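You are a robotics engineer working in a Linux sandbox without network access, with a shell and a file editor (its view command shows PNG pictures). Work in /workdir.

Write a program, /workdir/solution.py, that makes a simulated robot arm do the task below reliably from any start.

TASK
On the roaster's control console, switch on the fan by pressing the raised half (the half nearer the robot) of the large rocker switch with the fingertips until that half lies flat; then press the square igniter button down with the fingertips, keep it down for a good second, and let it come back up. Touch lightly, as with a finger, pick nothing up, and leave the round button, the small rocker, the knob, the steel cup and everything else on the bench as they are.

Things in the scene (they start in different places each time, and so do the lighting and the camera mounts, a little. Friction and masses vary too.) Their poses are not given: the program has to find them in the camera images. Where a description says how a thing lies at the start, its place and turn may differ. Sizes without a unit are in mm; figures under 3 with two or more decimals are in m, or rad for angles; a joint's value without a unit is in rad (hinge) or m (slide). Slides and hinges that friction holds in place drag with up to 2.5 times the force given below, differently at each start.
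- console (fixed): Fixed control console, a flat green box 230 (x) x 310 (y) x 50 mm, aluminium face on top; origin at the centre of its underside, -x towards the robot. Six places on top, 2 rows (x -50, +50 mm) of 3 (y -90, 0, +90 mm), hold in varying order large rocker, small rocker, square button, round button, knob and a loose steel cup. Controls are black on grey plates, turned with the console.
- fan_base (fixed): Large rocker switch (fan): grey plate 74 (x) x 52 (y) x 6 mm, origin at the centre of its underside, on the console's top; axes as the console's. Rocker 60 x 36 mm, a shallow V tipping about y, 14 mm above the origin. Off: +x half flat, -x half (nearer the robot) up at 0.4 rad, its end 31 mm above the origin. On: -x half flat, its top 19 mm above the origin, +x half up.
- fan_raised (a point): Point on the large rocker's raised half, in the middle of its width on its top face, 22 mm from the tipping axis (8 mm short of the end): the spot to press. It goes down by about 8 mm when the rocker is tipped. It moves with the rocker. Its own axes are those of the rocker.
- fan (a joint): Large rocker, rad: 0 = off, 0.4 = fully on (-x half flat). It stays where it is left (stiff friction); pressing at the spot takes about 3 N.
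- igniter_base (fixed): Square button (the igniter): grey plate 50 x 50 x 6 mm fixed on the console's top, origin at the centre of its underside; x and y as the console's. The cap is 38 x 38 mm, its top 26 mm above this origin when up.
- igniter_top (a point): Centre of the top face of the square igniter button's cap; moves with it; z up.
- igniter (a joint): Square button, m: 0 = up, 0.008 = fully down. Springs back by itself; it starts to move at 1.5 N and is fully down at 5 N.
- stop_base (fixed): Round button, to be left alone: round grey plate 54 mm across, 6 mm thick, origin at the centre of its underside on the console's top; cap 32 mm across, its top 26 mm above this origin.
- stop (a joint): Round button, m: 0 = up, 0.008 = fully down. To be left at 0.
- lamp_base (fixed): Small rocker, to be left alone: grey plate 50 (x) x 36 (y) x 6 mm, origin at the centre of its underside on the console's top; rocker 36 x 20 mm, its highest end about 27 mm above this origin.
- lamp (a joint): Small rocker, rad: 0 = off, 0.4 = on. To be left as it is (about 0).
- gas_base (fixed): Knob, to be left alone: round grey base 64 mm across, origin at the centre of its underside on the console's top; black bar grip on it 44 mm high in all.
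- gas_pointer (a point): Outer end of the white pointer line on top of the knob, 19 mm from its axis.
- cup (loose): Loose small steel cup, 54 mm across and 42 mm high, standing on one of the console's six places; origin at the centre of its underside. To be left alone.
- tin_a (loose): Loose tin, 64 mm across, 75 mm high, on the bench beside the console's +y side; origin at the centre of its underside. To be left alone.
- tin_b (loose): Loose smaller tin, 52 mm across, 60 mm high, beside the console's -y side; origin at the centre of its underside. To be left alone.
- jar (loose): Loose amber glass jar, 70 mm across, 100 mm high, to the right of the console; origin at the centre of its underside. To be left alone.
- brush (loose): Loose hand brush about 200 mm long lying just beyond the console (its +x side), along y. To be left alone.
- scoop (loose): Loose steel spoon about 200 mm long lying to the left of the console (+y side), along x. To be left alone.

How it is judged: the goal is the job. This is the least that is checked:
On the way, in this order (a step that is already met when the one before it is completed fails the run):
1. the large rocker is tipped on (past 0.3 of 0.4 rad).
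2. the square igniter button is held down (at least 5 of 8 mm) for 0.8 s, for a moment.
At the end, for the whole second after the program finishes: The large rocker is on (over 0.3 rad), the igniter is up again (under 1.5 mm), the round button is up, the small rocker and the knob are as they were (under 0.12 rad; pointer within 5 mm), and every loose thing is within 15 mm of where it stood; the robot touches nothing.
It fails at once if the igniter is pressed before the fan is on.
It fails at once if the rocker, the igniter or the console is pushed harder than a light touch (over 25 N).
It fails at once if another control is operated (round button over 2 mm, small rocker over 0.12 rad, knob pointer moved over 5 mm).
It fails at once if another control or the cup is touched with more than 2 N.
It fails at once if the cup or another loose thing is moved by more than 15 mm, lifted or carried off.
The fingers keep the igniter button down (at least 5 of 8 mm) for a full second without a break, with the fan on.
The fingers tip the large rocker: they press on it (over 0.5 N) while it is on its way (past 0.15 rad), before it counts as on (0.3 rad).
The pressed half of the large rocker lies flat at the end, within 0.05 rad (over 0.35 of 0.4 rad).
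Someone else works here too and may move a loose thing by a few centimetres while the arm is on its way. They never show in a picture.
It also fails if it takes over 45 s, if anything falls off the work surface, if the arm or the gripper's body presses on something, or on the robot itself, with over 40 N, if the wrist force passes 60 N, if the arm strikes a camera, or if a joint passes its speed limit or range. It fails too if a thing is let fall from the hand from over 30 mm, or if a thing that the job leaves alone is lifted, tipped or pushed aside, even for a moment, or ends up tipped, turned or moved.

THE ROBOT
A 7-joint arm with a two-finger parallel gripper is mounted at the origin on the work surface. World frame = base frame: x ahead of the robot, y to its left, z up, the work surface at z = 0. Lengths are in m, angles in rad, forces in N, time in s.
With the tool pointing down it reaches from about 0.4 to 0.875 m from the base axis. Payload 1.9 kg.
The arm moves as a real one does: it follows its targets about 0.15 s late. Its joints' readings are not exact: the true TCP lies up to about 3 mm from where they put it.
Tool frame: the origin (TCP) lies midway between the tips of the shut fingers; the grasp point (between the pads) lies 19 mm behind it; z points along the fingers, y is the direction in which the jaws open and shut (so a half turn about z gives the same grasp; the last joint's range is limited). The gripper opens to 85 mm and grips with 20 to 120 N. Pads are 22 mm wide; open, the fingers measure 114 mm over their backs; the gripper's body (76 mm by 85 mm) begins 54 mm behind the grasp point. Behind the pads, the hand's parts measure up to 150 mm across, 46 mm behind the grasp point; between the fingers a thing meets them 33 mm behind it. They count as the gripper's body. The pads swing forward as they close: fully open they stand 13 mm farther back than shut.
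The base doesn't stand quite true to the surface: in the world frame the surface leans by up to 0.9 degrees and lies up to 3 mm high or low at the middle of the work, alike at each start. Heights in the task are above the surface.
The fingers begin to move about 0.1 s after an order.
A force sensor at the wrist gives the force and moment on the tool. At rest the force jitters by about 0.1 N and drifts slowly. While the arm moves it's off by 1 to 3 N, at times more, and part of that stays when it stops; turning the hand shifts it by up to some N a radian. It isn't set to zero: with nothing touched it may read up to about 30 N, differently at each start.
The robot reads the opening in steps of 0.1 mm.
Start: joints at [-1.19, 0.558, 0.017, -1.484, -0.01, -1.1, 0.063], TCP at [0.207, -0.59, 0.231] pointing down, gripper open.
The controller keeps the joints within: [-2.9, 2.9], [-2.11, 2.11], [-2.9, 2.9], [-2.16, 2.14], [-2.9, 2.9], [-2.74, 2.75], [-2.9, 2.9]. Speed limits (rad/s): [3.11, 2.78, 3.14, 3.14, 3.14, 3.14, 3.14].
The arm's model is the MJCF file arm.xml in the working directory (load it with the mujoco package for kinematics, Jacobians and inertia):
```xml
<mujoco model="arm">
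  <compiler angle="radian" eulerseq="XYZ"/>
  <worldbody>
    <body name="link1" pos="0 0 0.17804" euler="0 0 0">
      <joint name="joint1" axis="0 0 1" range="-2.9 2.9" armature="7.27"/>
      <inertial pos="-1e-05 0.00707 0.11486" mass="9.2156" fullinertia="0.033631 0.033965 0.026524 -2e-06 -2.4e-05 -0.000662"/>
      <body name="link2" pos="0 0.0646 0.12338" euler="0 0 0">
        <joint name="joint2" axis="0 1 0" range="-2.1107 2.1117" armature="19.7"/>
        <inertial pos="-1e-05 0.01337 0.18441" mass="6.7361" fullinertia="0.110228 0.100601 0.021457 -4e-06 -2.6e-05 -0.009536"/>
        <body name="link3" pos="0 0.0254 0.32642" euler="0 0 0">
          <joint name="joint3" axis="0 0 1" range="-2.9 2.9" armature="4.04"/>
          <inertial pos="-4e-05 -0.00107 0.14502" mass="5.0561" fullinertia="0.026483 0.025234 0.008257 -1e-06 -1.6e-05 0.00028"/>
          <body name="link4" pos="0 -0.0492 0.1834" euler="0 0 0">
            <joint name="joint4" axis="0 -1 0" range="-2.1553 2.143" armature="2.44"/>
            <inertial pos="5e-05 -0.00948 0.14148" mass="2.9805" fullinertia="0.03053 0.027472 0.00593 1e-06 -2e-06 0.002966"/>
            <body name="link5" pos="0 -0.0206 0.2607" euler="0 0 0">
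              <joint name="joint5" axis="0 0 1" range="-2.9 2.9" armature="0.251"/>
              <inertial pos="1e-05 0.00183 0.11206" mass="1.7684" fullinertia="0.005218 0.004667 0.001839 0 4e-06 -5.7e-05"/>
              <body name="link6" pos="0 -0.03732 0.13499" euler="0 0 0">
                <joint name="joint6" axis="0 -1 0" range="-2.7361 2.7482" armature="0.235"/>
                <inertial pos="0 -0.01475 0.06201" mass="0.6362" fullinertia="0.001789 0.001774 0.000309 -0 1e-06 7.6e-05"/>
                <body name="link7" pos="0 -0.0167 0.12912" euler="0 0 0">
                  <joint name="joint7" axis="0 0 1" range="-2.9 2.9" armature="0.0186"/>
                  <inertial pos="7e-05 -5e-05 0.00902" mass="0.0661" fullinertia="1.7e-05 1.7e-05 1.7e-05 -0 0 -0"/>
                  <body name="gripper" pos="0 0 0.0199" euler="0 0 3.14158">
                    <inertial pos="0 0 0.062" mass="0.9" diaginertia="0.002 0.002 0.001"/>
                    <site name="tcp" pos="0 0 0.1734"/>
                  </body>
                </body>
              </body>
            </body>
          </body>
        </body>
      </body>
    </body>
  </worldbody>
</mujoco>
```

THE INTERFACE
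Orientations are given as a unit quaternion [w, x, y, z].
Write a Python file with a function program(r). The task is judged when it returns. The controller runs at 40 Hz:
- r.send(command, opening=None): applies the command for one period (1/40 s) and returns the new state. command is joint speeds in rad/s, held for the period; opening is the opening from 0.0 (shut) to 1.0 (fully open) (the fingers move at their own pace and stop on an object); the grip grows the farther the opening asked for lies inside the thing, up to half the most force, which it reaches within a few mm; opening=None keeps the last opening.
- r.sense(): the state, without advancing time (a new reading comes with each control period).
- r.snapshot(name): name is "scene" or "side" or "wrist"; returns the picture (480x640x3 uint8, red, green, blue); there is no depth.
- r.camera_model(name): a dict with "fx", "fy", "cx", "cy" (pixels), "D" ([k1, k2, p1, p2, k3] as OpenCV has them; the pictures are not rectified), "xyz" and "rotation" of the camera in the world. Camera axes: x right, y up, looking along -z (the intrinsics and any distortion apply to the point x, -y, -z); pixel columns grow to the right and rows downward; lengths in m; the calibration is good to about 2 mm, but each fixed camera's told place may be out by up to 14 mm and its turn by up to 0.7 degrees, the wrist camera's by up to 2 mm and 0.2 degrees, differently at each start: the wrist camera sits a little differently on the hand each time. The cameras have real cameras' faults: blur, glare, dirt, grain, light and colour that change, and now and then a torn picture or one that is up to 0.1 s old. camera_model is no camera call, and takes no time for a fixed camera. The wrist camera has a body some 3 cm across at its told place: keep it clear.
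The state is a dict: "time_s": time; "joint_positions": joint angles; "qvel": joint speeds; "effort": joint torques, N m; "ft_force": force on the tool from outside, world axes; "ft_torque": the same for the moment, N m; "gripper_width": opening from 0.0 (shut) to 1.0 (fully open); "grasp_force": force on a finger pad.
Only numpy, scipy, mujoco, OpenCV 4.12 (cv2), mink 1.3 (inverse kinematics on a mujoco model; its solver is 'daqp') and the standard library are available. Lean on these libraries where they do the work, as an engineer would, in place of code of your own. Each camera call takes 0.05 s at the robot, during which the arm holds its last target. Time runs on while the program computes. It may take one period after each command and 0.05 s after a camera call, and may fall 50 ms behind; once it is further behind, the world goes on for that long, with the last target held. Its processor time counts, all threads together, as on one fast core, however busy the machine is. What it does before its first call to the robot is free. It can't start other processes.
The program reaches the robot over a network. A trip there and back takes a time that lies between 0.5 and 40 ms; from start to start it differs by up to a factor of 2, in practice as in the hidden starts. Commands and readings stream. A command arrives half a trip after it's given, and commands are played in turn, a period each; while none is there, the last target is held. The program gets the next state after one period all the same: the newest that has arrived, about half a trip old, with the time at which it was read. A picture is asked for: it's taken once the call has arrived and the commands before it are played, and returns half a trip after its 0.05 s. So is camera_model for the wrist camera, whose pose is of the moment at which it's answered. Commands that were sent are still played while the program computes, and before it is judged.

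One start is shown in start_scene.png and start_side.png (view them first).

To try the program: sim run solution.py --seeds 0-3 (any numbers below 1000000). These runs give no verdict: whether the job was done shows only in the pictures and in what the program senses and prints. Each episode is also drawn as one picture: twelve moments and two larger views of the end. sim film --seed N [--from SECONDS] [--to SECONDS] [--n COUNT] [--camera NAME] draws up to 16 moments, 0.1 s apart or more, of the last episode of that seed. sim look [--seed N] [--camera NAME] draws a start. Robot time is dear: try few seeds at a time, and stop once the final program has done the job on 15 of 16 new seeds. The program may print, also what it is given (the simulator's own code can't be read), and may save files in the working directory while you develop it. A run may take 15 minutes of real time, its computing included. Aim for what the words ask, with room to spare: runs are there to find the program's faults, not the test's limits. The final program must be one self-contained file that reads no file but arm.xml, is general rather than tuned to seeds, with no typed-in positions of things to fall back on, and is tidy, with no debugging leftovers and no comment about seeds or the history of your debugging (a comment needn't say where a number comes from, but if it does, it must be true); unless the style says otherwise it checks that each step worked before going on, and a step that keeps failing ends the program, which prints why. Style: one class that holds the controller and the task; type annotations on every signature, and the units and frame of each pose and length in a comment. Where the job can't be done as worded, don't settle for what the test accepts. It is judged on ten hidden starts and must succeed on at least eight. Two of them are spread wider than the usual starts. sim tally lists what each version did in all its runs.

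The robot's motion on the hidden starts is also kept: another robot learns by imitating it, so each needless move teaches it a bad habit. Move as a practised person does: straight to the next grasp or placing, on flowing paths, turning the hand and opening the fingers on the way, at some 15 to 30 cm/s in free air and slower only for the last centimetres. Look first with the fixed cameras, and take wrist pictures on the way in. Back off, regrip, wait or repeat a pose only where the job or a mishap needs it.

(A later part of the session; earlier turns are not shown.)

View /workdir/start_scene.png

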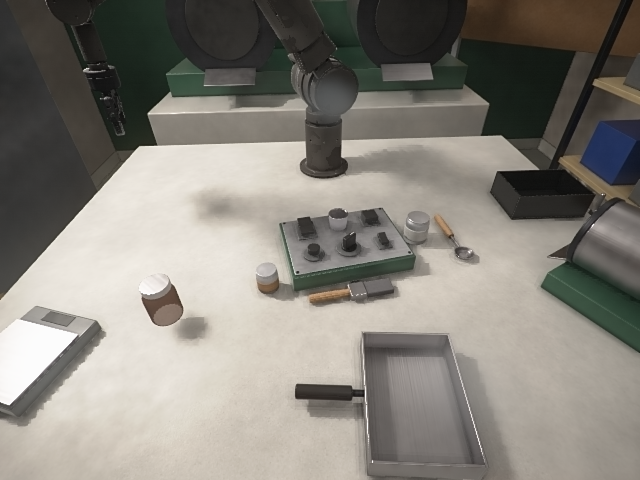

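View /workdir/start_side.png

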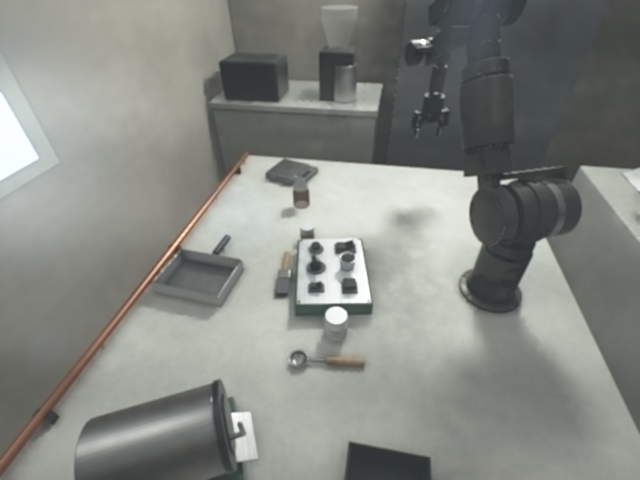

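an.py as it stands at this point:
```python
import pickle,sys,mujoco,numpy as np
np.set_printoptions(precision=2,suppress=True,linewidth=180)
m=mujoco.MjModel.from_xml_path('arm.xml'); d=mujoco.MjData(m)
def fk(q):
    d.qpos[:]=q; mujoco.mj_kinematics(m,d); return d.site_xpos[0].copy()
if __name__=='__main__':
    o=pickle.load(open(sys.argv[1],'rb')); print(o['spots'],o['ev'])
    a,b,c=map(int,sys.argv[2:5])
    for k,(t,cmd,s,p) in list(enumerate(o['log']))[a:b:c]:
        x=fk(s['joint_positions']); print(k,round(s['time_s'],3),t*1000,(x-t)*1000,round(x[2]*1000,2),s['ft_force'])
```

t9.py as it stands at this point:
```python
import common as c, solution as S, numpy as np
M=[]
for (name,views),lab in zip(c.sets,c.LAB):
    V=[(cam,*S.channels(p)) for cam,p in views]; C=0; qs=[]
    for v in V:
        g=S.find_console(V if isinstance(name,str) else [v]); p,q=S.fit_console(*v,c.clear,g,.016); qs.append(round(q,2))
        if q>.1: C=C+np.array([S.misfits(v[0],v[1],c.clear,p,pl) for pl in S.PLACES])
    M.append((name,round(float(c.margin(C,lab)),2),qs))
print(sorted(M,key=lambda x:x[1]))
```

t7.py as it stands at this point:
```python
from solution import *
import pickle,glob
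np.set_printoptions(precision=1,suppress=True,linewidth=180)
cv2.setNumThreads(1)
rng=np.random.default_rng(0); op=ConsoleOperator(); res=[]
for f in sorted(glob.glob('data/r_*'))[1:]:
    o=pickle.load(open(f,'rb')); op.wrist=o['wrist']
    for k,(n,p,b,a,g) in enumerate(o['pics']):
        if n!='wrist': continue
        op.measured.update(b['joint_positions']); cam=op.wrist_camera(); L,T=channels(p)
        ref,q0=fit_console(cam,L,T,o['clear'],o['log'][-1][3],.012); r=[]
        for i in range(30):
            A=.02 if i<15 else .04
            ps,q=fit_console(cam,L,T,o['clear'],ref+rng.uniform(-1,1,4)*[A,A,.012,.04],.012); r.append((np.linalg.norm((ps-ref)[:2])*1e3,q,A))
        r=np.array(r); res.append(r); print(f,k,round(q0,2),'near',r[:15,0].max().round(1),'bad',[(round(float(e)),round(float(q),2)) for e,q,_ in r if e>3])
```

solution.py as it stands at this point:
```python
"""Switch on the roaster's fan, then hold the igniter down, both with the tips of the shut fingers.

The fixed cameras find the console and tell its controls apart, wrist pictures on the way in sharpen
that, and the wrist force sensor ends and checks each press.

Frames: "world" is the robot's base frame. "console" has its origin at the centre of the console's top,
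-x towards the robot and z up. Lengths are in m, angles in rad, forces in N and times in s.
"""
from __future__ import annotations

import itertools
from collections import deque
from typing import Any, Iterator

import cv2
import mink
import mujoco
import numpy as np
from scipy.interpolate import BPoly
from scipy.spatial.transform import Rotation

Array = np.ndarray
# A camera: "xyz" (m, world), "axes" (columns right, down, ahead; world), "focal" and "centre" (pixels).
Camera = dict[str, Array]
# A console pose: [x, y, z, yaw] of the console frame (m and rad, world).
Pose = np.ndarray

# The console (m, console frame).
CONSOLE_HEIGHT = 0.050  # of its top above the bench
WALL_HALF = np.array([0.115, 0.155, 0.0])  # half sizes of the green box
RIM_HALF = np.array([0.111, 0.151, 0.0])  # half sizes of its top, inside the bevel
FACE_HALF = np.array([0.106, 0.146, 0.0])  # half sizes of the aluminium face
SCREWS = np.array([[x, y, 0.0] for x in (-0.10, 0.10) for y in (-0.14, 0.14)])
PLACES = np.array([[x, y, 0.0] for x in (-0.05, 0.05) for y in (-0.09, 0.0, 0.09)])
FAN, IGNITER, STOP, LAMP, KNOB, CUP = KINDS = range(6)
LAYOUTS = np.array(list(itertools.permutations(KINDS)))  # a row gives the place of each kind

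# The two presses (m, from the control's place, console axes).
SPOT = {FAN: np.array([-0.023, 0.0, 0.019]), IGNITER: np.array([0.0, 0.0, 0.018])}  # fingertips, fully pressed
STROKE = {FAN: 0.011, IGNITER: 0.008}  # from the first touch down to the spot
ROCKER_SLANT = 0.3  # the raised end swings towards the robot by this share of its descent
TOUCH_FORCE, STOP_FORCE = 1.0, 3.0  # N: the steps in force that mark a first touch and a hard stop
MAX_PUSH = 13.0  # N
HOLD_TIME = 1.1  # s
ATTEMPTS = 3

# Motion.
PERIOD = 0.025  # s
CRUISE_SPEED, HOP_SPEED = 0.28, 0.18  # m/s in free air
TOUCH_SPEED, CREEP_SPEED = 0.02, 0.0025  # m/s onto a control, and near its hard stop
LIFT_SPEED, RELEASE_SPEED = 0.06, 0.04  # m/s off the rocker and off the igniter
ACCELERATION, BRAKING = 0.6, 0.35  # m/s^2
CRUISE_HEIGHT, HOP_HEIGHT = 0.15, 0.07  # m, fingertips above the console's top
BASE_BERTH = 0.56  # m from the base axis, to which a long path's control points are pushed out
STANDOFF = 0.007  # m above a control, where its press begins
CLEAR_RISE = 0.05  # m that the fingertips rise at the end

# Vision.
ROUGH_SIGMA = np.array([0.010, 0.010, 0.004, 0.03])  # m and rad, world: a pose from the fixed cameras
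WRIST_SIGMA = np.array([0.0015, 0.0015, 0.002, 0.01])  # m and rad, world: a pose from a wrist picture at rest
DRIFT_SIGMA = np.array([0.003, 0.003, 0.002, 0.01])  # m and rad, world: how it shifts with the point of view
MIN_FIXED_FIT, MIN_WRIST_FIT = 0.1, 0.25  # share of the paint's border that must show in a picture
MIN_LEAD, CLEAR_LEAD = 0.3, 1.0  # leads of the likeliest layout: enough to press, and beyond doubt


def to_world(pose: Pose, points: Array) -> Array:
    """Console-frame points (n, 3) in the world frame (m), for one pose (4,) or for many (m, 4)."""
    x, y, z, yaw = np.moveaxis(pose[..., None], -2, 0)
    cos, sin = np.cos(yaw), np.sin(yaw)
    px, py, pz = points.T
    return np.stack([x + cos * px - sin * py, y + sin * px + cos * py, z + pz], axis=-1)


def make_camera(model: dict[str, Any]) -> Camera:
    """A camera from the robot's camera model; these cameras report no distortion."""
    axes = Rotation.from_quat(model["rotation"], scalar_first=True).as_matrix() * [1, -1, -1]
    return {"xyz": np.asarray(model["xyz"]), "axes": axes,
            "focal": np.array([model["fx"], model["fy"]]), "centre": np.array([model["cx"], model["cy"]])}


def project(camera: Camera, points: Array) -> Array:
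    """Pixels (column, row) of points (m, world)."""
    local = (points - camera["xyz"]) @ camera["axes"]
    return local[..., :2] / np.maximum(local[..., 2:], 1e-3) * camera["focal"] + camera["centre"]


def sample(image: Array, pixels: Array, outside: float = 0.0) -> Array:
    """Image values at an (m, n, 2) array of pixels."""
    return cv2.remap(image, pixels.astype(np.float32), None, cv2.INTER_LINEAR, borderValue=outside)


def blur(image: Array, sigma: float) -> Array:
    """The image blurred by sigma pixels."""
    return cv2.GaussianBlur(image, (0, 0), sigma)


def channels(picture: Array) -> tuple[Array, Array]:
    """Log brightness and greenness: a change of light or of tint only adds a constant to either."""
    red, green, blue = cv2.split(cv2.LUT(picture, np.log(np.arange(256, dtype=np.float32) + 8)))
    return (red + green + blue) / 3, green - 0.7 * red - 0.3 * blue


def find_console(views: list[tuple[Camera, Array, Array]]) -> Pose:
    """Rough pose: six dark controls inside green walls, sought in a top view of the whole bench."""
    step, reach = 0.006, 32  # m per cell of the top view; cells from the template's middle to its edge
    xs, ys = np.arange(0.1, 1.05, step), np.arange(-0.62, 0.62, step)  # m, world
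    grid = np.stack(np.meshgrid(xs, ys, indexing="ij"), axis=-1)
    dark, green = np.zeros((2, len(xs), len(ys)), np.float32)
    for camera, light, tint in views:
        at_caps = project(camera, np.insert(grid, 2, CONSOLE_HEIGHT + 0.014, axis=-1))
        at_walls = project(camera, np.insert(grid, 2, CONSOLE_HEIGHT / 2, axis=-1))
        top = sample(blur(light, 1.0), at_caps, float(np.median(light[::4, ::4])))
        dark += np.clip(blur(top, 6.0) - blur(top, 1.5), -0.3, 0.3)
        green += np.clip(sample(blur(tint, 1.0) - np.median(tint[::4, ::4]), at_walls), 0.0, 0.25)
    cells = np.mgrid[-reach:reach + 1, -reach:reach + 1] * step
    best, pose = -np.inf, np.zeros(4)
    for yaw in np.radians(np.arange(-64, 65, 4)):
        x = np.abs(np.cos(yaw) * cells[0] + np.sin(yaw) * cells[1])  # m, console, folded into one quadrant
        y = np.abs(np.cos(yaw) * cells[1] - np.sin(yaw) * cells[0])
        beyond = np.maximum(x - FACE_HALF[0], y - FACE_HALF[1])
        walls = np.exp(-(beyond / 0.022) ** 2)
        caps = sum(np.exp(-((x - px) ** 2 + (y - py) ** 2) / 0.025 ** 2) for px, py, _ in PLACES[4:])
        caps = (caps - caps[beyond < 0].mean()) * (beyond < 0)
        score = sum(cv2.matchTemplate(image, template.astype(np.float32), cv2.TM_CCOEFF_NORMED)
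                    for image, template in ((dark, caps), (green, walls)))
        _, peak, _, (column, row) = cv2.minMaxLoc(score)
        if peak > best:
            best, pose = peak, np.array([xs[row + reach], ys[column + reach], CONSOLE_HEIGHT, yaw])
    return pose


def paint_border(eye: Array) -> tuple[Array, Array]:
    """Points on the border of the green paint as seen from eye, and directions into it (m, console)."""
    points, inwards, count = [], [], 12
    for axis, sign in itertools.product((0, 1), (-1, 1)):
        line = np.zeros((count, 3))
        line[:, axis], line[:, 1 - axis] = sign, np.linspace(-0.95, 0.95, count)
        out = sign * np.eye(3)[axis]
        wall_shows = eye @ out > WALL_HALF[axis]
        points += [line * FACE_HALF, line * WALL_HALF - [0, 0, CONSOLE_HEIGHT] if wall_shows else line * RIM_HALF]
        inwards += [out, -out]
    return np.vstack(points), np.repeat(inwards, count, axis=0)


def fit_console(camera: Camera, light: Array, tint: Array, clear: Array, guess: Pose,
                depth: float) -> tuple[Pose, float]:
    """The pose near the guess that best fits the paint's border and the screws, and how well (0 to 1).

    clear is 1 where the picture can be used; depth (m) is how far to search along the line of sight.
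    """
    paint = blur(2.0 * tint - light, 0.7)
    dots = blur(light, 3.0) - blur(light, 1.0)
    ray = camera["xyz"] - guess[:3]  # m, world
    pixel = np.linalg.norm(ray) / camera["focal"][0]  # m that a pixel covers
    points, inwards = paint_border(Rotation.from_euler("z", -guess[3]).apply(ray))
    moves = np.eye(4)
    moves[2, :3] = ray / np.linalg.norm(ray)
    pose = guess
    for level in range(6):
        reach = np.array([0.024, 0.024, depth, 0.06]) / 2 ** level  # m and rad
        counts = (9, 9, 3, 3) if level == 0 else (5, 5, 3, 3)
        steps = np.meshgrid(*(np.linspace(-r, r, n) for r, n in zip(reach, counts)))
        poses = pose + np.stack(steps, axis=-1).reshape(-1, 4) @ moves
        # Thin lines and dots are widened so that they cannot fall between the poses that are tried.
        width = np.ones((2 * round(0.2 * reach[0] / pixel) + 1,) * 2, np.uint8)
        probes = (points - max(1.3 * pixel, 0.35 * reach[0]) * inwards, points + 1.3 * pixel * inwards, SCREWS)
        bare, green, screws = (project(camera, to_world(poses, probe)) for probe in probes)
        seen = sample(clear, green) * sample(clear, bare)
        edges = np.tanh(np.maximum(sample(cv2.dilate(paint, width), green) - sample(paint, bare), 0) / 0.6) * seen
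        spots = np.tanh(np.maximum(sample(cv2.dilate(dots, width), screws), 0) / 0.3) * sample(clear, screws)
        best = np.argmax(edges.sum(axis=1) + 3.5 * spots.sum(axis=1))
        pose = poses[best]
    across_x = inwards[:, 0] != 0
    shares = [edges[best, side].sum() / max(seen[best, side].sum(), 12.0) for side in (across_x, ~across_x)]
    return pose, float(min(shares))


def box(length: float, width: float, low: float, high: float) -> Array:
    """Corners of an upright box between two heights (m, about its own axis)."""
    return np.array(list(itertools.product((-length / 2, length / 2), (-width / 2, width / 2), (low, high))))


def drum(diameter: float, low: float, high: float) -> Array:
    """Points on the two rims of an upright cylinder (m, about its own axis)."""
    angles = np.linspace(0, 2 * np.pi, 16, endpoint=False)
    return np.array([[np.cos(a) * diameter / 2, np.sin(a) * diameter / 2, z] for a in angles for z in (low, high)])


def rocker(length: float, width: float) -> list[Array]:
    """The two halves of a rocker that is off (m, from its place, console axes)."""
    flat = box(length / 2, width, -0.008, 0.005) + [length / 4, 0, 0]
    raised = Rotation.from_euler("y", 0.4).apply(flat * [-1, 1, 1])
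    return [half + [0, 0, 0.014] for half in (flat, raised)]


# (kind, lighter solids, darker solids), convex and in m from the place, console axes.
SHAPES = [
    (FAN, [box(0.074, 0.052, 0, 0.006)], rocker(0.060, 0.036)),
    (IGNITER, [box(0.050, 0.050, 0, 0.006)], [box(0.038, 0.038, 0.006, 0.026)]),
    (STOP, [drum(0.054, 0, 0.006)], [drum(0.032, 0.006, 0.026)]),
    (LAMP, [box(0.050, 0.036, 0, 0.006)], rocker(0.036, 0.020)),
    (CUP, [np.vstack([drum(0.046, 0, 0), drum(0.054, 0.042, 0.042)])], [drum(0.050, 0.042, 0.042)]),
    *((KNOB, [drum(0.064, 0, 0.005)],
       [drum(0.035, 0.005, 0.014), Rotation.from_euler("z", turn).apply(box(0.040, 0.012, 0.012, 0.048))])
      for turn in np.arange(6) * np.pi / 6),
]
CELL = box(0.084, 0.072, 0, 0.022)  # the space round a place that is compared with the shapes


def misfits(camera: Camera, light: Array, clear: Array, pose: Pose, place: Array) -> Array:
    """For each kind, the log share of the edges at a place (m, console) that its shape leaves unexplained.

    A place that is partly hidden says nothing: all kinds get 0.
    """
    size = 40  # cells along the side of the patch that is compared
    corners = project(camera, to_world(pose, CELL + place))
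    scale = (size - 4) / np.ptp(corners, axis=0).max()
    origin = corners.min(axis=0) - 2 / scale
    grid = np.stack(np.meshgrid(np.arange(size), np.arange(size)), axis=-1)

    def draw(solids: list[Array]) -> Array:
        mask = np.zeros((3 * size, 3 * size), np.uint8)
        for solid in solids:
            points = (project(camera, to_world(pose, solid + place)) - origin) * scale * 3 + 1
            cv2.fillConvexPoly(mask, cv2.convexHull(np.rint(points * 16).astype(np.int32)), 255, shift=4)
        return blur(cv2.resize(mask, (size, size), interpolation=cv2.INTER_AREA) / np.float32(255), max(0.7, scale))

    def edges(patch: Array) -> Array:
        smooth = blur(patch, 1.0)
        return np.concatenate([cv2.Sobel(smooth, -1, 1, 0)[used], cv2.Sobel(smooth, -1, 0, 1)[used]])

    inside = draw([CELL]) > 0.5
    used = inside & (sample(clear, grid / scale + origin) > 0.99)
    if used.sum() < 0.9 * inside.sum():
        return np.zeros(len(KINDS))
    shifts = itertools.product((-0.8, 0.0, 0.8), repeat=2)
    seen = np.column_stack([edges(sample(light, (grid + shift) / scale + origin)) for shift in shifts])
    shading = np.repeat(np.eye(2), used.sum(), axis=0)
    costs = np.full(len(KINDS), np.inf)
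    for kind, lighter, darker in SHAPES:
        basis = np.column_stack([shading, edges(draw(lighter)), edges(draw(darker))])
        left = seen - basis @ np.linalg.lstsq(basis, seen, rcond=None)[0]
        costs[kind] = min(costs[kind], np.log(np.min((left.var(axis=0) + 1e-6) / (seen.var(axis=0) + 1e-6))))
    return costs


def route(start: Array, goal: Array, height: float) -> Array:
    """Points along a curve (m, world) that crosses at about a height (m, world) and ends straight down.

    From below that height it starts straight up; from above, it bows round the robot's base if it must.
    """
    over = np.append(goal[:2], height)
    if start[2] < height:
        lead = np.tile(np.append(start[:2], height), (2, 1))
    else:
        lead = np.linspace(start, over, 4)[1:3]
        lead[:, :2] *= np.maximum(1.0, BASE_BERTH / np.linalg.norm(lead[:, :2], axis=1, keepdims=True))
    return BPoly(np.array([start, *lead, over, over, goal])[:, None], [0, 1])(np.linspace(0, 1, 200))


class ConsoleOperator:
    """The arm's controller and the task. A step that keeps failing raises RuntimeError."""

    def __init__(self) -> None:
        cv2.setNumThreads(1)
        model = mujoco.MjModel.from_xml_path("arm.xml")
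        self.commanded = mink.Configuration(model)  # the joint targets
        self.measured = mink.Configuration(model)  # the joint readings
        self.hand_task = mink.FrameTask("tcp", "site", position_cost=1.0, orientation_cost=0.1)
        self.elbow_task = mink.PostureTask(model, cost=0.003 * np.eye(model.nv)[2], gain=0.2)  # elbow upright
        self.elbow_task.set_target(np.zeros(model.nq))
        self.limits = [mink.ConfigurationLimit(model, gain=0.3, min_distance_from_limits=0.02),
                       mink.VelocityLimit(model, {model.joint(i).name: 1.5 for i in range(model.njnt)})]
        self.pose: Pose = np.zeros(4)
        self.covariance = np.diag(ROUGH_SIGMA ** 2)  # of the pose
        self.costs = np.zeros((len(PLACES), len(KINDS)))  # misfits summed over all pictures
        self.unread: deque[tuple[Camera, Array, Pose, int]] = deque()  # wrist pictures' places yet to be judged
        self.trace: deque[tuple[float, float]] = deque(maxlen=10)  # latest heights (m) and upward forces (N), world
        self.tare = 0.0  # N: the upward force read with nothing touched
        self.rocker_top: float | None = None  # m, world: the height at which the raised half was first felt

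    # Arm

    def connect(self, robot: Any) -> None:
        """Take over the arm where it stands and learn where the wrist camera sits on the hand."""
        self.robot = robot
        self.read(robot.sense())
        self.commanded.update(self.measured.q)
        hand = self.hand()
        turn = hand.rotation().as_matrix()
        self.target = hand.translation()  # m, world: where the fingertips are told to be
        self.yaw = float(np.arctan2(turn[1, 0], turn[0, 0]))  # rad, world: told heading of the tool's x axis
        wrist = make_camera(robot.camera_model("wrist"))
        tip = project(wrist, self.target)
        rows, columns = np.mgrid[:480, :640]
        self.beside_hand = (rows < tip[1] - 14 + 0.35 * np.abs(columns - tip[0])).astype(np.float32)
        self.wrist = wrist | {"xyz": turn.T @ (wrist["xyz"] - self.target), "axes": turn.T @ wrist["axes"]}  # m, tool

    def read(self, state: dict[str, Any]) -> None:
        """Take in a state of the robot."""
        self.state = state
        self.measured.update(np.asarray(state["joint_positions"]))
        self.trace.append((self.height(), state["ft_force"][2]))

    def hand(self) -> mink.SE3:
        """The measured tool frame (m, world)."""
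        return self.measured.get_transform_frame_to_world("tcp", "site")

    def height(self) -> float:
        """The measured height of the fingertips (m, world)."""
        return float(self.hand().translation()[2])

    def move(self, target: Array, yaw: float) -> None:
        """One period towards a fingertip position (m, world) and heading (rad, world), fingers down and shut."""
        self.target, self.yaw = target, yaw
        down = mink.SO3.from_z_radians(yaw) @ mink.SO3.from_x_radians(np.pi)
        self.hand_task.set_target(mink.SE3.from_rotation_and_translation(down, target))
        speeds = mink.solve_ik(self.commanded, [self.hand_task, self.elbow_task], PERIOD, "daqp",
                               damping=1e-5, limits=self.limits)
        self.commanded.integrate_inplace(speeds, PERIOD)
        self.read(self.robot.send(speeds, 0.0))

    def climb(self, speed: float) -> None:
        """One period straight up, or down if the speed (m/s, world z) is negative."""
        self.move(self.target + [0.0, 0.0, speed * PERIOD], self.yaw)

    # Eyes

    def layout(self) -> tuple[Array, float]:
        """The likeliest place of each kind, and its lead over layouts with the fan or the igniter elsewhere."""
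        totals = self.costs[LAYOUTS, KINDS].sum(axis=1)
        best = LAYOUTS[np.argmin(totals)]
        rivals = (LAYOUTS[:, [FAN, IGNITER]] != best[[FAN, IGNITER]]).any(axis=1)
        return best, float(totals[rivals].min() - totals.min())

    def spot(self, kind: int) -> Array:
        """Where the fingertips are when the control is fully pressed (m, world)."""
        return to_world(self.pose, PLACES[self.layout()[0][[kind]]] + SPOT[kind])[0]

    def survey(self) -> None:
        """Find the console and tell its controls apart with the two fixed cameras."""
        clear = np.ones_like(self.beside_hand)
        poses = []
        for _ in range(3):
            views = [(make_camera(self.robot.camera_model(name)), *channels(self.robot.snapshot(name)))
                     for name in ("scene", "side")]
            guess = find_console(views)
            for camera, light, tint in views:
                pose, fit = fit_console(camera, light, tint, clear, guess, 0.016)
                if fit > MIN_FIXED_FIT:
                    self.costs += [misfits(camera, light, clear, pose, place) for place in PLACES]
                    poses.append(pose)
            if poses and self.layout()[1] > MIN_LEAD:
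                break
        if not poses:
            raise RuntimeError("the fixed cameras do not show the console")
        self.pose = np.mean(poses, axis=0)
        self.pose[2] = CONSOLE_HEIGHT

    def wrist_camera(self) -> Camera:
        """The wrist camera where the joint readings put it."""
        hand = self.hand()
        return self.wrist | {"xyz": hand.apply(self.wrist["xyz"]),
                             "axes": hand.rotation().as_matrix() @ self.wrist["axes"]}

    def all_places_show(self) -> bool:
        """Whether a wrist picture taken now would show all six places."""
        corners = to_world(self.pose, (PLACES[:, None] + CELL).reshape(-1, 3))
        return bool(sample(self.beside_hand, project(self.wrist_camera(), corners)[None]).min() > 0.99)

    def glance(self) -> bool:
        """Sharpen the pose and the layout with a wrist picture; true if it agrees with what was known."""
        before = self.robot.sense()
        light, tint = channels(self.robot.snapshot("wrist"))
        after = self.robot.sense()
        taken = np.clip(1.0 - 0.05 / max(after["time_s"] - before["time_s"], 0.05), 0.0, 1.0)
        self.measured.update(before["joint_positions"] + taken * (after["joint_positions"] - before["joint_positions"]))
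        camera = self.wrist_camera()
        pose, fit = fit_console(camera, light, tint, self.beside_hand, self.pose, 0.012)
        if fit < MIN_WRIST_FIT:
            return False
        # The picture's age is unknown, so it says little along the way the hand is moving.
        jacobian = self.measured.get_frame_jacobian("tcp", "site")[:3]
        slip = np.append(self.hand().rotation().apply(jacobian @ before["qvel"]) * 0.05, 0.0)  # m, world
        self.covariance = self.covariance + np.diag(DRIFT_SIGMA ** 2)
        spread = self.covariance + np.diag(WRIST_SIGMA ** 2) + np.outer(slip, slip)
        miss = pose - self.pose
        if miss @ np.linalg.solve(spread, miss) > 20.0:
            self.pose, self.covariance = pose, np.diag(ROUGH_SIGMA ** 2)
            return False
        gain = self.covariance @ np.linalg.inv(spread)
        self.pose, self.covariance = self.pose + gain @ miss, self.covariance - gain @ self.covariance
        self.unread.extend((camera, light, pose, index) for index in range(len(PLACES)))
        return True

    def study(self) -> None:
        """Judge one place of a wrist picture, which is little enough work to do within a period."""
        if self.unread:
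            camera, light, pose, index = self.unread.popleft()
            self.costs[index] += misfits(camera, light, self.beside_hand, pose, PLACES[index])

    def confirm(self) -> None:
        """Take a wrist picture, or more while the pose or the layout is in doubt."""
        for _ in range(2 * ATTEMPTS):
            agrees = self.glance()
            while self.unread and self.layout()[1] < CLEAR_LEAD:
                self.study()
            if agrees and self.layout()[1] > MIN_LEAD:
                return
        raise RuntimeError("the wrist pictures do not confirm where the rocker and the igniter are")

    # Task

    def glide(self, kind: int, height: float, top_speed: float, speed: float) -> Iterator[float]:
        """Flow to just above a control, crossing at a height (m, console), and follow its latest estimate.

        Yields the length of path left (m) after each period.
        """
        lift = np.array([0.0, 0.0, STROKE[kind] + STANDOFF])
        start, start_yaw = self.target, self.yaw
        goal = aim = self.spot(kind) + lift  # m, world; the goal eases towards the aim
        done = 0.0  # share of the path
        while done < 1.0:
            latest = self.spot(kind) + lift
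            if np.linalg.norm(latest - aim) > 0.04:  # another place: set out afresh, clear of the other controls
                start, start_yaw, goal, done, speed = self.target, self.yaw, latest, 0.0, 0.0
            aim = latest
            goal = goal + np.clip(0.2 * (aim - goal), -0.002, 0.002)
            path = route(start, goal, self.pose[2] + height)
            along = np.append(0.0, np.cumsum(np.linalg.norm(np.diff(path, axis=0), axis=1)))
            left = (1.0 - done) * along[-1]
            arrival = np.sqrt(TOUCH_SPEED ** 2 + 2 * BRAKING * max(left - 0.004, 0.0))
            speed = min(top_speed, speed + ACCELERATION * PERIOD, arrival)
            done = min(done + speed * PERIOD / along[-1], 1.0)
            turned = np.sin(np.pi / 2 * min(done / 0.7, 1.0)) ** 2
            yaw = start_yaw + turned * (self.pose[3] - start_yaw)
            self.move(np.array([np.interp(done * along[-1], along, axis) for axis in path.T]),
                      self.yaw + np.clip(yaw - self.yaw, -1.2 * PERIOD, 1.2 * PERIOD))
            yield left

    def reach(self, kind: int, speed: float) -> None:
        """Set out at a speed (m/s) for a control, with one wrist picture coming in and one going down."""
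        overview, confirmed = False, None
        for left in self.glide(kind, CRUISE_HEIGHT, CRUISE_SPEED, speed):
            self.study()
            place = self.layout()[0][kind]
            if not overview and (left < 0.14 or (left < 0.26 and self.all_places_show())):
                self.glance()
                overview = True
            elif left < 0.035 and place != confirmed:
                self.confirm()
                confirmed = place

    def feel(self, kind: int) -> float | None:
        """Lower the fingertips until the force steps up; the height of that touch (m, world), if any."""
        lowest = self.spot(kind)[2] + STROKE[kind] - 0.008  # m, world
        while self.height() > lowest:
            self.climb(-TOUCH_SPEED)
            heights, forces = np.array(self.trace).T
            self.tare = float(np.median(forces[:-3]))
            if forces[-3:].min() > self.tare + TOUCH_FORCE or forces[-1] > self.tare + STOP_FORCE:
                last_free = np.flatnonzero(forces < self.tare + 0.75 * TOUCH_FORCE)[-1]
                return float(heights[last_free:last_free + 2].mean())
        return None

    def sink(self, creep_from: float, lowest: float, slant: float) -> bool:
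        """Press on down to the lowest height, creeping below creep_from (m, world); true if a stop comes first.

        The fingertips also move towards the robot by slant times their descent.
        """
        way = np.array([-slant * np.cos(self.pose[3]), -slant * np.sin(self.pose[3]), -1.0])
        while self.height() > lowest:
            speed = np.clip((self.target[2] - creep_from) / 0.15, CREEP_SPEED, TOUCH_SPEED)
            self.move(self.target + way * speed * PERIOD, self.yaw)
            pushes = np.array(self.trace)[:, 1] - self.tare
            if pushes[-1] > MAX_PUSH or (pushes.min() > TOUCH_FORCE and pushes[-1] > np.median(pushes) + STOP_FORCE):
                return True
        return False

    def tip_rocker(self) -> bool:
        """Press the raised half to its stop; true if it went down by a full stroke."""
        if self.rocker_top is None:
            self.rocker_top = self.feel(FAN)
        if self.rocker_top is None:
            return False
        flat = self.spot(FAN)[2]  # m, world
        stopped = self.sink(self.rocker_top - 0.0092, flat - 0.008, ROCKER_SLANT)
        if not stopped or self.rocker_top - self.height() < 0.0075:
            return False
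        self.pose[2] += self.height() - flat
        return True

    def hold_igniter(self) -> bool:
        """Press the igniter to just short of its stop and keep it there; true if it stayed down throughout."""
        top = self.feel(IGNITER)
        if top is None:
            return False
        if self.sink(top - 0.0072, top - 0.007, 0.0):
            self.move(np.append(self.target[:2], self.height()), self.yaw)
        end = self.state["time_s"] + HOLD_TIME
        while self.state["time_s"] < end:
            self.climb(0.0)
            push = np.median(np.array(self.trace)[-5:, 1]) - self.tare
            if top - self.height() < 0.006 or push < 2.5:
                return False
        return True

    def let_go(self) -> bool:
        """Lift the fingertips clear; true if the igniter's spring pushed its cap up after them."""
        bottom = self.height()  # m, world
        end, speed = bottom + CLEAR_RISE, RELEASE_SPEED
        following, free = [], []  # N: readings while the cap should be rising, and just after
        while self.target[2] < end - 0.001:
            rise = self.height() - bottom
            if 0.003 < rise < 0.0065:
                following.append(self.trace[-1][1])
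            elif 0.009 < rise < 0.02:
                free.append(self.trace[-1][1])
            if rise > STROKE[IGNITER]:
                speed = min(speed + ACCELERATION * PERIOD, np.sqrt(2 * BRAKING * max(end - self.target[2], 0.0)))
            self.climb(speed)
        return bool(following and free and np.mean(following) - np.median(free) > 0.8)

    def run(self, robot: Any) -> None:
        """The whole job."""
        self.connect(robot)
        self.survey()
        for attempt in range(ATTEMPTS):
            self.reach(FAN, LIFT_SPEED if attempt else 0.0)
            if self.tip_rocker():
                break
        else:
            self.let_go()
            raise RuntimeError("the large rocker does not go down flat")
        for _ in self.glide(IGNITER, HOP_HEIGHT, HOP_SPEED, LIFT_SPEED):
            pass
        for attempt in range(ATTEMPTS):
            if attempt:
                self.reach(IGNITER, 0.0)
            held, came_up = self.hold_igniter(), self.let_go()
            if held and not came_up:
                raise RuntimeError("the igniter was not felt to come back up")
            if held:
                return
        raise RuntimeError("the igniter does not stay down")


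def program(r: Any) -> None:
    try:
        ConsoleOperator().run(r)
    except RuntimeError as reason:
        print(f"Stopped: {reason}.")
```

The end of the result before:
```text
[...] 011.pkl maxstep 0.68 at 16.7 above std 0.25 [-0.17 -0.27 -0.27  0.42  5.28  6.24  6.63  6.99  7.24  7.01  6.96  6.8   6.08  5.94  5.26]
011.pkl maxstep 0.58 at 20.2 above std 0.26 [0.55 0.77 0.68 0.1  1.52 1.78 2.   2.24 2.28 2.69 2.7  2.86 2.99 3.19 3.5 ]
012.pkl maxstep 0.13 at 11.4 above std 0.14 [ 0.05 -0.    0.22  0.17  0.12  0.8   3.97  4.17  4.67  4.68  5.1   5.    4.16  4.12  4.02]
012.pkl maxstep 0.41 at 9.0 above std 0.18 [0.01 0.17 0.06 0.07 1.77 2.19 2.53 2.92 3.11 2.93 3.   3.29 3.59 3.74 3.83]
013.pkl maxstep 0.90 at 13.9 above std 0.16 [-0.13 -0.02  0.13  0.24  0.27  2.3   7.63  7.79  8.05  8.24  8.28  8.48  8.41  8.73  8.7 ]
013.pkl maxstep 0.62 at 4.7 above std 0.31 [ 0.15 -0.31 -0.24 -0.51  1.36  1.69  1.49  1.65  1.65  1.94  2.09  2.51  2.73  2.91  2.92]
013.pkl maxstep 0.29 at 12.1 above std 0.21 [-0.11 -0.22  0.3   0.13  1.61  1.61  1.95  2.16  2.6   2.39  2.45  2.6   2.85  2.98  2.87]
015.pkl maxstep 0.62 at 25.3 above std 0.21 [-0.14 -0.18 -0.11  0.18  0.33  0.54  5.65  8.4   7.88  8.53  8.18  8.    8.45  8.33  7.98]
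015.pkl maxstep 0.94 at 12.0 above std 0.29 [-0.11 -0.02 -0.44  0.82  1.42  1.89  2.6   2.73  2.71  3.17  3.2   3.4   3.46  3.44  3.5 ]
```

```bash
cd /workdir; python - <<'E'
s=open('solution.py').read()
def rep(a,b):
    global s
    assert s.count(a)==1,(a,s.count(a)); s=s.replace(a,b)
rep('''            heights, forces = np.array(self.trace).T
            self.tare = float(np.median(forces[:-3]))
            if forces[-3:].min() > self.tare + TOUCH_FORCE or forces[-1] > self.tare + STOP_FORCE:
                last_free = np.flatnonzero(forces < self.tare + 0.75 * TOUCH_FORCE)[-1]
                return float(heights[last_free:last_free + 2].mean())
''','''            top, self.tare, evidence = find_touch(*np.array(self.trace).T, *FEEL[kind])
            if evidence > MIN_EVIDENCE:
                return top
''')
rep("until the force steps up;","until they feel the control;")
rep('''class ConsoleOperator''','''def find_touch(heights: Array, forces: Array, onset: float, rate: float) -> tuple[float, float, float]:
    """Match upward forces (N) met at falling heights (m, world) to a control's onset force (N) and rate (N/m).

    Returns the likeliest height of the touch (m, world), the force read before it (N), and by how much
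    (N^2) such a touch explains the readings better than none.
    """
    tops = ((heights[:-1] + heights[1:]) / 2)[len(heights) // 2:]  # m, world
    depths = tops[:, None] - heights  # m
    errors = np.var(forces - (depths > 0) * (onset + rate * depths), axis=1)
    best = np.argmin(errors)
    tare = np.median(forces[:len(heights) // 2 + best + 1])
    return float(tops[best]), float(tare), float((forces.var() - errors[best]) * len(forces))


class ConsoleOperator''')
rep("TOUCH_FORCE, STOP_FORCE = 1.0, 3.0  # N: the steps in force that mark a first touch and a hard stop\n",'''FEEL = {FAN: (3.0, 0.0), IGNITER: (1.5, 440.0)}  # N at which a control starts to move; N/m more from there
MIN_EVIDENCE = 5.0  # N^2, for a first touch
TOUCH_FORCE, STOP_FORCE = 1.0, 3.0  # N: the push that shows contact; the step in it that marks a hard stop
''')
rep("SPRING_FORCE, MAX_PUSH = 2.5,","SPRING_FORCE, MAX_PUSH = 3.2,")
rep("deque(maxlen=10)","deque(maxlen=16)")
rep("np.array(self.trace)[:, 1] - self.tare","np.array(self.trace)[-10:, 1] - self.tare")
rep('''    return pose, float(min(shares))''','''    return pose, float(min(shares) + 0.1 * spots[best].sum())''')
rep("and the screws, and how well (0 to 1).\n\n    clear is 1","and the screws, and a mark for that fit.\n\n    The mark is the share of the border found on the weaker pair of sides, plus a tenth for each screw.\n    clear is 1")
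rep("0.1, 0.25  # share of the paint's border that must show in a picture","0.15, 0.27  # least marks from fit_console() for a picture to count")
open('solution.py','w').write(s)
E
cat > t11.py <<'E'
import pickle,glob,numpy as np
from an import fk
from solution import *
for f in sorted(glob.glob('data/r_*'))[1:]:
    o=pickle.load(open(f,'rb')); F=np.array([l[2]['ft_force'][2] for l in o['log']]); Z=np.array([fk(l[2]['joint_positions'])[2] for l in o['log']])
    for j,k in enumerate(k for n,k in o['ev'] if n=='feel'):
        R=[find_touch(Z[i-15:i+1],F[i-15:i+1],*FEEL[min(j,1)]) for i in range(k-32,k+6)]; e=np.array([r[2] for r in R]); i=np.argmax(e>5)
        print(f[-7:],j,'false max %.1f'%e[:27].max(),'delay',i-31,'top %.2f'%(R[i][0]*1e3),'depth %.1f'%((R[i][0]-Z[k-32+i])*1e3),e[i-1:i+4].round(1))
E
python t11.py
sed -i 's/ConsoleOperator();/ConsoleOperator.__new__(ConsoleOperator); op.measured=mink.Configuration(mujoco.MjModel.from_xml_path("arm.xml"));/' t7.py; OMP_NUM_THREADS=1 python t7.py;  OMP_NUM_THREADS=1 python t9.py | cut -c1-900
```

```text
005.pkl 0 false max -5.9 delay -1 top 76.90 depth 0.7 [ 2.8 29.8 53.7 78.3 98.2]
005.pkl 1 false max -1.0 delay 0 top 75.92 depth 1.5 [ 4.3  7.3 10.8 14.2 18. ]
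006.pkl 0 false max -5.0 delay -2 top 80.26 depth 0.2 [-7.4 19.2 38.5 55.4 72.5]
006.pkl 1 false max -1.0 delay 1 top 76.84 depth 1.7 [ 3.6  5.9  8.9 11.3 12.7]
007.pkl 0 false max -6.3 delay -2 top 79.26 depth 0.3 [-8.5 14.9 33.4 47.  61.4]
007.pkl 1 false max -1.7 delay 0 top 74.39 depth 1.3 [ 4.4  7.3 11.9 15.8 19.2]
008.pkl 0 false max -4.1 delay -2 top 77.61 depth 0.2 [-8.4 14.1 31.2 43.4 55.9]
008.pkl 1 false max -0.8 delay 1 top 75.15 depth 1.7 [ 3.5  7.1 10.8 14.  17.2]
009.pkl 0 false max -5.5 delay -2 top 77.80 depth 0.2 [-6.4 27.7 52.7 73.  88.5]
009.pkl 1 false max -0.5 delay -1 top 76.63 depth 0.9 [ 2.4  5.5 10.2 15.9 22.3]
010.pkl 0 false max -5.5 delay -2 top 80.76 depth 0.2 [-11.8  16.9  34.6  48.3  64.2]
010.pkl 1 false max -0.4 delay 1 top 75.34 depth 1.7 [ 4.1  5.4  8.4 11.6 14.8]
011.pkl 0 false max -4.7 delay -2 top 79.85 depth 0.2 [-6.1 21.2 44.4 65.8 85.3]
011.pkl 1 false max -0.5 delay 0 top 78.69 depth 1.1 [ 3.8  6.2  9.1 11.4 14.2]
012.pkl 0 false max -5.5 delay 0 top 76.46 depth 0.3 [-4.3 13.3 26.  39.1 50.1]
012.pkl 1 false max -1.2 delay -1 top 76.15 depth 0.7 [ 2.7  6.4 10.8 16.2 21.7]
013.pkl 0 false max -2.7 delay 0 top 79.16 depth 0.7 [  4.1  35.6  63.4  89.3 111.8]
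013.pkl 1 false max -0.5 delay -1 top 77.08 depth 0.7 [2.4 5.3 6.9 8.5 9.3]
013.pkl 2 false max -0.8 delay 0 top 77.19 depth 1.2 [ 4.   6.6  9.4 14.  16.7]
015.pkl 0 false max -3.9 delay 0 top 80.19 depth 0.2 [ -5.4  22.9  57.2  84.1 109.1]
015.pkl 1 false max 0.3 delay 0 top 75.30 depth 1.2 [ 3.8  8.5 13.  16.8 21.7]
data/r_005.pkl 2 0.56 near 3.8 bad [(4, 0.52), (5, 0.63), (4, 0.62), (45, 0.18), (6, 0.58), (7, 0.49), (5, 0.62), (5, 0.63)]
data/r_005.pkl 3 1.02 near 0.3 bad [(40, 0.11), (15, 0.68)]
data/r_006.pkl 2 0.76 near 0.4 bad [(19, 0.37), (7, 0.47), (40, 0.18)]
data/r_006.pkl 3 0.83 near 4.2 bad [(4, 0.74), (4, 0.77), (4, 0.8), (4, 0.7), (4, 0.78), (4, 0.77), (4, 0.77), (4, 0.79), (4, 0.79), (4, 0.78), (5, 0.79), (4, 0.78), (18, 0.5), (4, 0.81), (4, 0.78)]
data/r_007.pkl 2 0.88 near 0.4 bad []
data/r_007.pkl 3 0.96 near 0.4 bad [(11, 0.53), (4, 0.55)]
data/r_008.pkl 2 0.86 near 6.7 bad [(7, 0.47), (5, 0.63), (7, 0.47), (38, 0.34), (7, 0.61), (7, 0.44), (5, 0.52)]
data/r_008.pkl 3 0.92 near 0.3 bad []
data/r_009.pkl 2 0.83 near 1.8 bad [(6, 0.51), (45, 0.15)]
data/r_009.pkl 3 0.99 near 0.4 bad [(35, 0.12), (35, 0.12), (5, 0.56), (14, 0.61), (4, 0.6), (29, 0.1)]
data/r_010.pkl 2 0.94 near 3.0 bad [(23, 0.43), (5, 0.59)]
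data/r_010.pkl 3 0.88 near 0.9 bad [(32, 0.29), (32, 0.29), (32, 0.29), (4, 0.64), (5, 0.6)]
data/r_011.pkl 2 0.87 near 0.6 bad [(32, 0.42)]
data/r_011.pkl 3 1.13 near 0.4 bad [(32, 0.08), (24, 0.63)]
data/r_012.pkl 2 0.72 near 0.8 bad [(60, 0.23), (6, 0.45), (9, 0.4), (11, 0.44)]
data/r_012.pkl 3 1.05 near 0.3 bad []
data/r_013.pkl 2 0.8 near 1.8 bad [(18, 0.52), (32, 0.2), (9, 0.54), (17, 0.51), (9, 0.54)]
data/r_013.pkl 3 0.93 near 1.7 bad [(6, 0.59), (17, 0.6), (16, 0.6), (36, 0.16), (36, 0.16), (4, 0.61)]
data/r_013.pkl 4 0.9 near 1.1 bad [(17, 0.58)]
data/r_013.pkl 5 0.69 near 0.4 bad [(17, 0.45), (59, 0.14), (12, 0.44), (18, 0.46), (59, 0.14)]
data/r_013.pkl 6 0.88 near 1.6 bad [(18, 0.53), (16, 0.43), (14, 0.25), (13, 0.53)]
data/r_013.pkl 7 0.68 near 7.0 bad [(7, 0.55), (46, 0.19), (4, 0.49), (7, 0.53), (3, 0.68), (4, 0.57), (36, 0.11)]
data/r_013.pkl 8 0.71 near 1.1 bad [(4, 0.48)]
data/r_014.pkl 2 0.69 near 0.3 bad [(50, 0.14)]
data/r_014.pkl 3 0.39 near 0.4 bad [(17, 0.21), (37, 0.07), (41, 0.14), (43, 0.12), (68, 0.13), (7, 0.22)]
data/r_014.pkl 4 0.35 near 5.5 bad [(5, 0.25), (5, 0.25), (5, 0.26), (5, 0.25), (5, 0.25), (5, 0.24), (6, 0.24), (6, 0.25), (46, 0.06), (44, 0.17)]
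data/r_014.pkl 5 0.36 near 5.2 bad [(5, 0.18), (5, 0.22), (5, 0.18), (5, 0.26), (5, 0.21), (15, 0.2), (5, 0.25), (7, 0.19), (47, 0.12), (43, 0.13)]
data/r_014.pkl 6 0.33 near 7.2 bad [(7, 0.18), (5, 0.18), (7, 0.18), (6, 0.25), (6, 0.16), (10, 0.22), (6, 0.2), (4, 0.19), (42, 0.14), (42, 0.08), (7, 0.18)]
data/r_014.pkl 7 0.32 near 5.5 bad [(5, 0.21), (48, 0.19), (5, 0.19), (51, 0.12), (28, 0.22), (18, 0.2), (16, 0.19), (15, 0.22), (7, 0.2), (12, 0.18)]
data/r_014.pkl 8 0.32 near 7.8 bad [(8, 0.21), (8, 0.21), (7, 0.21), (83, 0.1), (46, 0.14), (6, 0.25), (10, 0.23)]
data/r_015.pkl 2 0.91 near 0.3 bad [(7, 0.58), (30, 0.1), (54, 0.12)]
data/r_015.pkl 3 1.01 near 0.4 bad []
[(124, 0.52, [0.54, 0.1]), (107, 0.81, [0.52, 0.37]), ('d1', 0.98, [0.68, 0.43]), (118, 0.98, [0.43, 0.48]), (129, 1.0, [0.45, 0.3]), (127, 1.06, [0.51, 0.48]), (104, 1.07, [0.57, 0.32]), (103, 1.15, [0.51, 0.28]), (114, 1.21, [0.7, 0.27]), (110, 1.25, [0.61, 0.33]), (113, 1.31, [0.33, 0.3]), (123, 1.38, [0.39, 0.36]), (102, 1.39, [0.57, 0.2]), (106, 1.39, [0.78, 0.4]), (111, 1.42, [0.72, 0.41]), (116, 1.43, [0.56, 0.34]), ('d0', 1.44, [0.58, 0.4]), (101, 1.51, [0.51, 0.38]), (117, 1.52, [0.43, 0.46]), (125, 1.56, [0.51, 0.39]), (126, 1.58, [0.63, 0.4]), ('d3', 1.65, [0.44, 0.44]), (105, 1.67, [0.62, 0.34]), (121, 1.69, [0.64, 0.35]), (112, 1.8, [0.71, 0.35]), (122, 1.84, [0.64, 0.31]), (128, 1.88, [0.29, 0.32]), (119, 1.96, [0.42, 0.31]), (115, 2.08, [0.57, 0.32]), ('d2', 2.12, [0.64, 0.44]), (100, 2.21, [0.41, 0.36]), (120, 2.25, [0.53, 0.3]), (108, 2.39, [0.55, 0.41]), (109, 2.42, [0.
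```

```bash
cd /workdir; python - <<'E'
s=open('solution.py').read()
a=s.index("    pose = guess\n    for level"); b=s.index("def box(")
s=s[:a]+'''    across_x = inwards[:, 0] != 0

    def search(first_level: int) -> tuple[float, Pose, float]:
        """Score, pose and mark after ever finer grids of poses, the first of which lies round the guess."""
        pose = guess
        for level in range(first_level, 5):
            reach = np.array([0.024, 0.024, depth, 0.06]) / 2 ** level  # m and rad, along the moves
            counts = (9, 9, 3, 3) if level == 0 else (5, 5, 3, 3)
            steps = np.meshgrid(*(np.linspace(-r, r, n) for r, n in zip(reach, counts)))
            poses = pose + np.stack(steps, axis=-1).reshape(-1, 4) @ moves
            # Thin lines and dots are widened so that they cannot fall between the poses that are tried.
            width = np.ones((2 * round(0.2 * reach[0] / pixel) + 1,) * 2, np.uint8)
            probes = (points - max(1.3 * pixel, 0.35 * reach[0]) * inwards, points + 1.3 * pixel * inwards, SCREWS)
            bare, green, screws = (project(camera, to_world(poses, probe)) for probe in probes)
            seen = sample(clear, green) * sample(clear, bare)
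            edges = np.tanh(np.maximum(sample(cv2.dilate(paint, width), green) - sample(paint, bare), 0) / 0.6) * seen
            spots = np.tanh(np.maximum(sample(cv2.dilate(dots, width), screws), 0) / 0.3) * sample(clear, screws)
            scores = edges.sum(axis=1) + 3.5 * spots.sum(axis=1)
            best = np.argmax(scores)
            pose = poses[best]
        shares = [edges[best, side].sum() / max(seen[best, side].sum(), 12.0) for side in (across_x, ~across_x)]
        return float(scores[best]), pose, float(min(shares) + 0.1 * spots[best].sum())

    return max(search(0), search(2), key=lambda result: result[0])[1:]


'''+s[b:]
s=s.replace("MIN_EVIDENCE = 5.0","MIN_EVIDENCE = 4.0")
open('solution.py','w').write(s)
s=open('t7.py').read().replace("A=.02 if i<15 else .04","A=.005 if i<15 else .02").replace("[A,A,.012,.04]","[A,A,.012 if i%3==0 else .005,A*2]")
open('t7.py','w').write(s)
E
OMP_NUM_THREADS=1 python t7.py;  OMP_NUM_THREADS=1 python t9.py | cut -c1-300; awk 'length>120' solution.py
```

```text
data/r_005.pkl 2 0.56 near 1.7 bad [(4, 0.52)]
data/r_005.pkl 3 1.02 near 0.7 bad []
data/r_006.pkl 2 0.75 near 0.8 bad []
data/r_006.pkl 3 0.83 near 4.1 bad [(4, 0.79), (3, 0.75), (4, 0.79), (4, 0.77), (3, 0.74), (4, 0.78), (4, 0.79)]
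data/r_007.pkl 2 0.9 near 0.6 bad []
data/r_007.pkl 3 0.94 near 0.6 bad []
data/r_008.pkl 2 0.83 near 1.3 bad [(5, 0.63)]
data/r_008.pkl 3 0.92 near 0.7 bad []
data/r_009.pkl 2 0.82 near 0.9 bad []
data/r_009.pkl 3 0.98 near 0.7 bad []
data/r_010.pkl 2 0.91 near 2.0 bad []
data/r_010.pkl 3 0.87 near 0.7 bad []
data/r_011.pkl 2 0.87 near 1.0 bad []
data/r_011.pkl 3 1.13 near 0.7 bad []
data/r_012.pkl 2 0.72 near 1.2 bad []
data/r_012.pkl 3 1.05 near 0.8 bad []
data/r_013.pkl 2 0.8 near 0.5 bad []
data/r_013.pkl 3 0.93 near 0.9 bad []
data/r_013.pkl 4 0.89 near 0.9 bad []
data/r_013.pkl 5 0.67 near 0.8 bad []
data/r_013.pkl 6 0.87 near 0.6 bad []
data/r_013.pkl 7 0.68 near 1.1 bad []
data/r_013.pkl 8 0.71 near 1.1 bad []
data/r_014.pkl 2 0.69 near 0.7 bad []
data/r_014.pkl 3 0.39 near 0.6 bad []
data/r_014.pkl 4 0.34 near 7.4 bad [(6, 0.24), (6, 0.26), (7, 0.24), (6, 0.25)]
data/r_014.pkl 5 0.35 near 6.5 bad [(7, 0.22), (5, 0.16)]
data/r_014.pkl 6 0.34 near 1.1 bad [(4, 0.16)]
data/r_014.pkl 7 0.32 near 0.9 bad [(17, 0.18), (7, 0.2)]
data/r_014.pkl 8 0.32 near 0.7 bad []
data/r_015.pkl 2 0.91 near 1.0 bad []
data/r_015.pkl 3 1.02 near 0.8 bad []
[(124, 0.51, [0.54, 0.1]), (107, 0.83, [0.52, 0.38]), (118, 0.93, [0.43, 0.48]), ('d1', 0.97, [0.67, 0.43]), (129, 0.99, [0.45, 0.3]), (127, 1.05, [0.5, 0.48]), (104, 1.13, [0.61, 0.31]), (103, 1.15, [0.5, 0.27]), (110, 1.22, [0.61, 0.33]), (114, 1.25, [0.7, 0.27]), (106, 1.36, [0.78, 0.4]), (102, 1
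```

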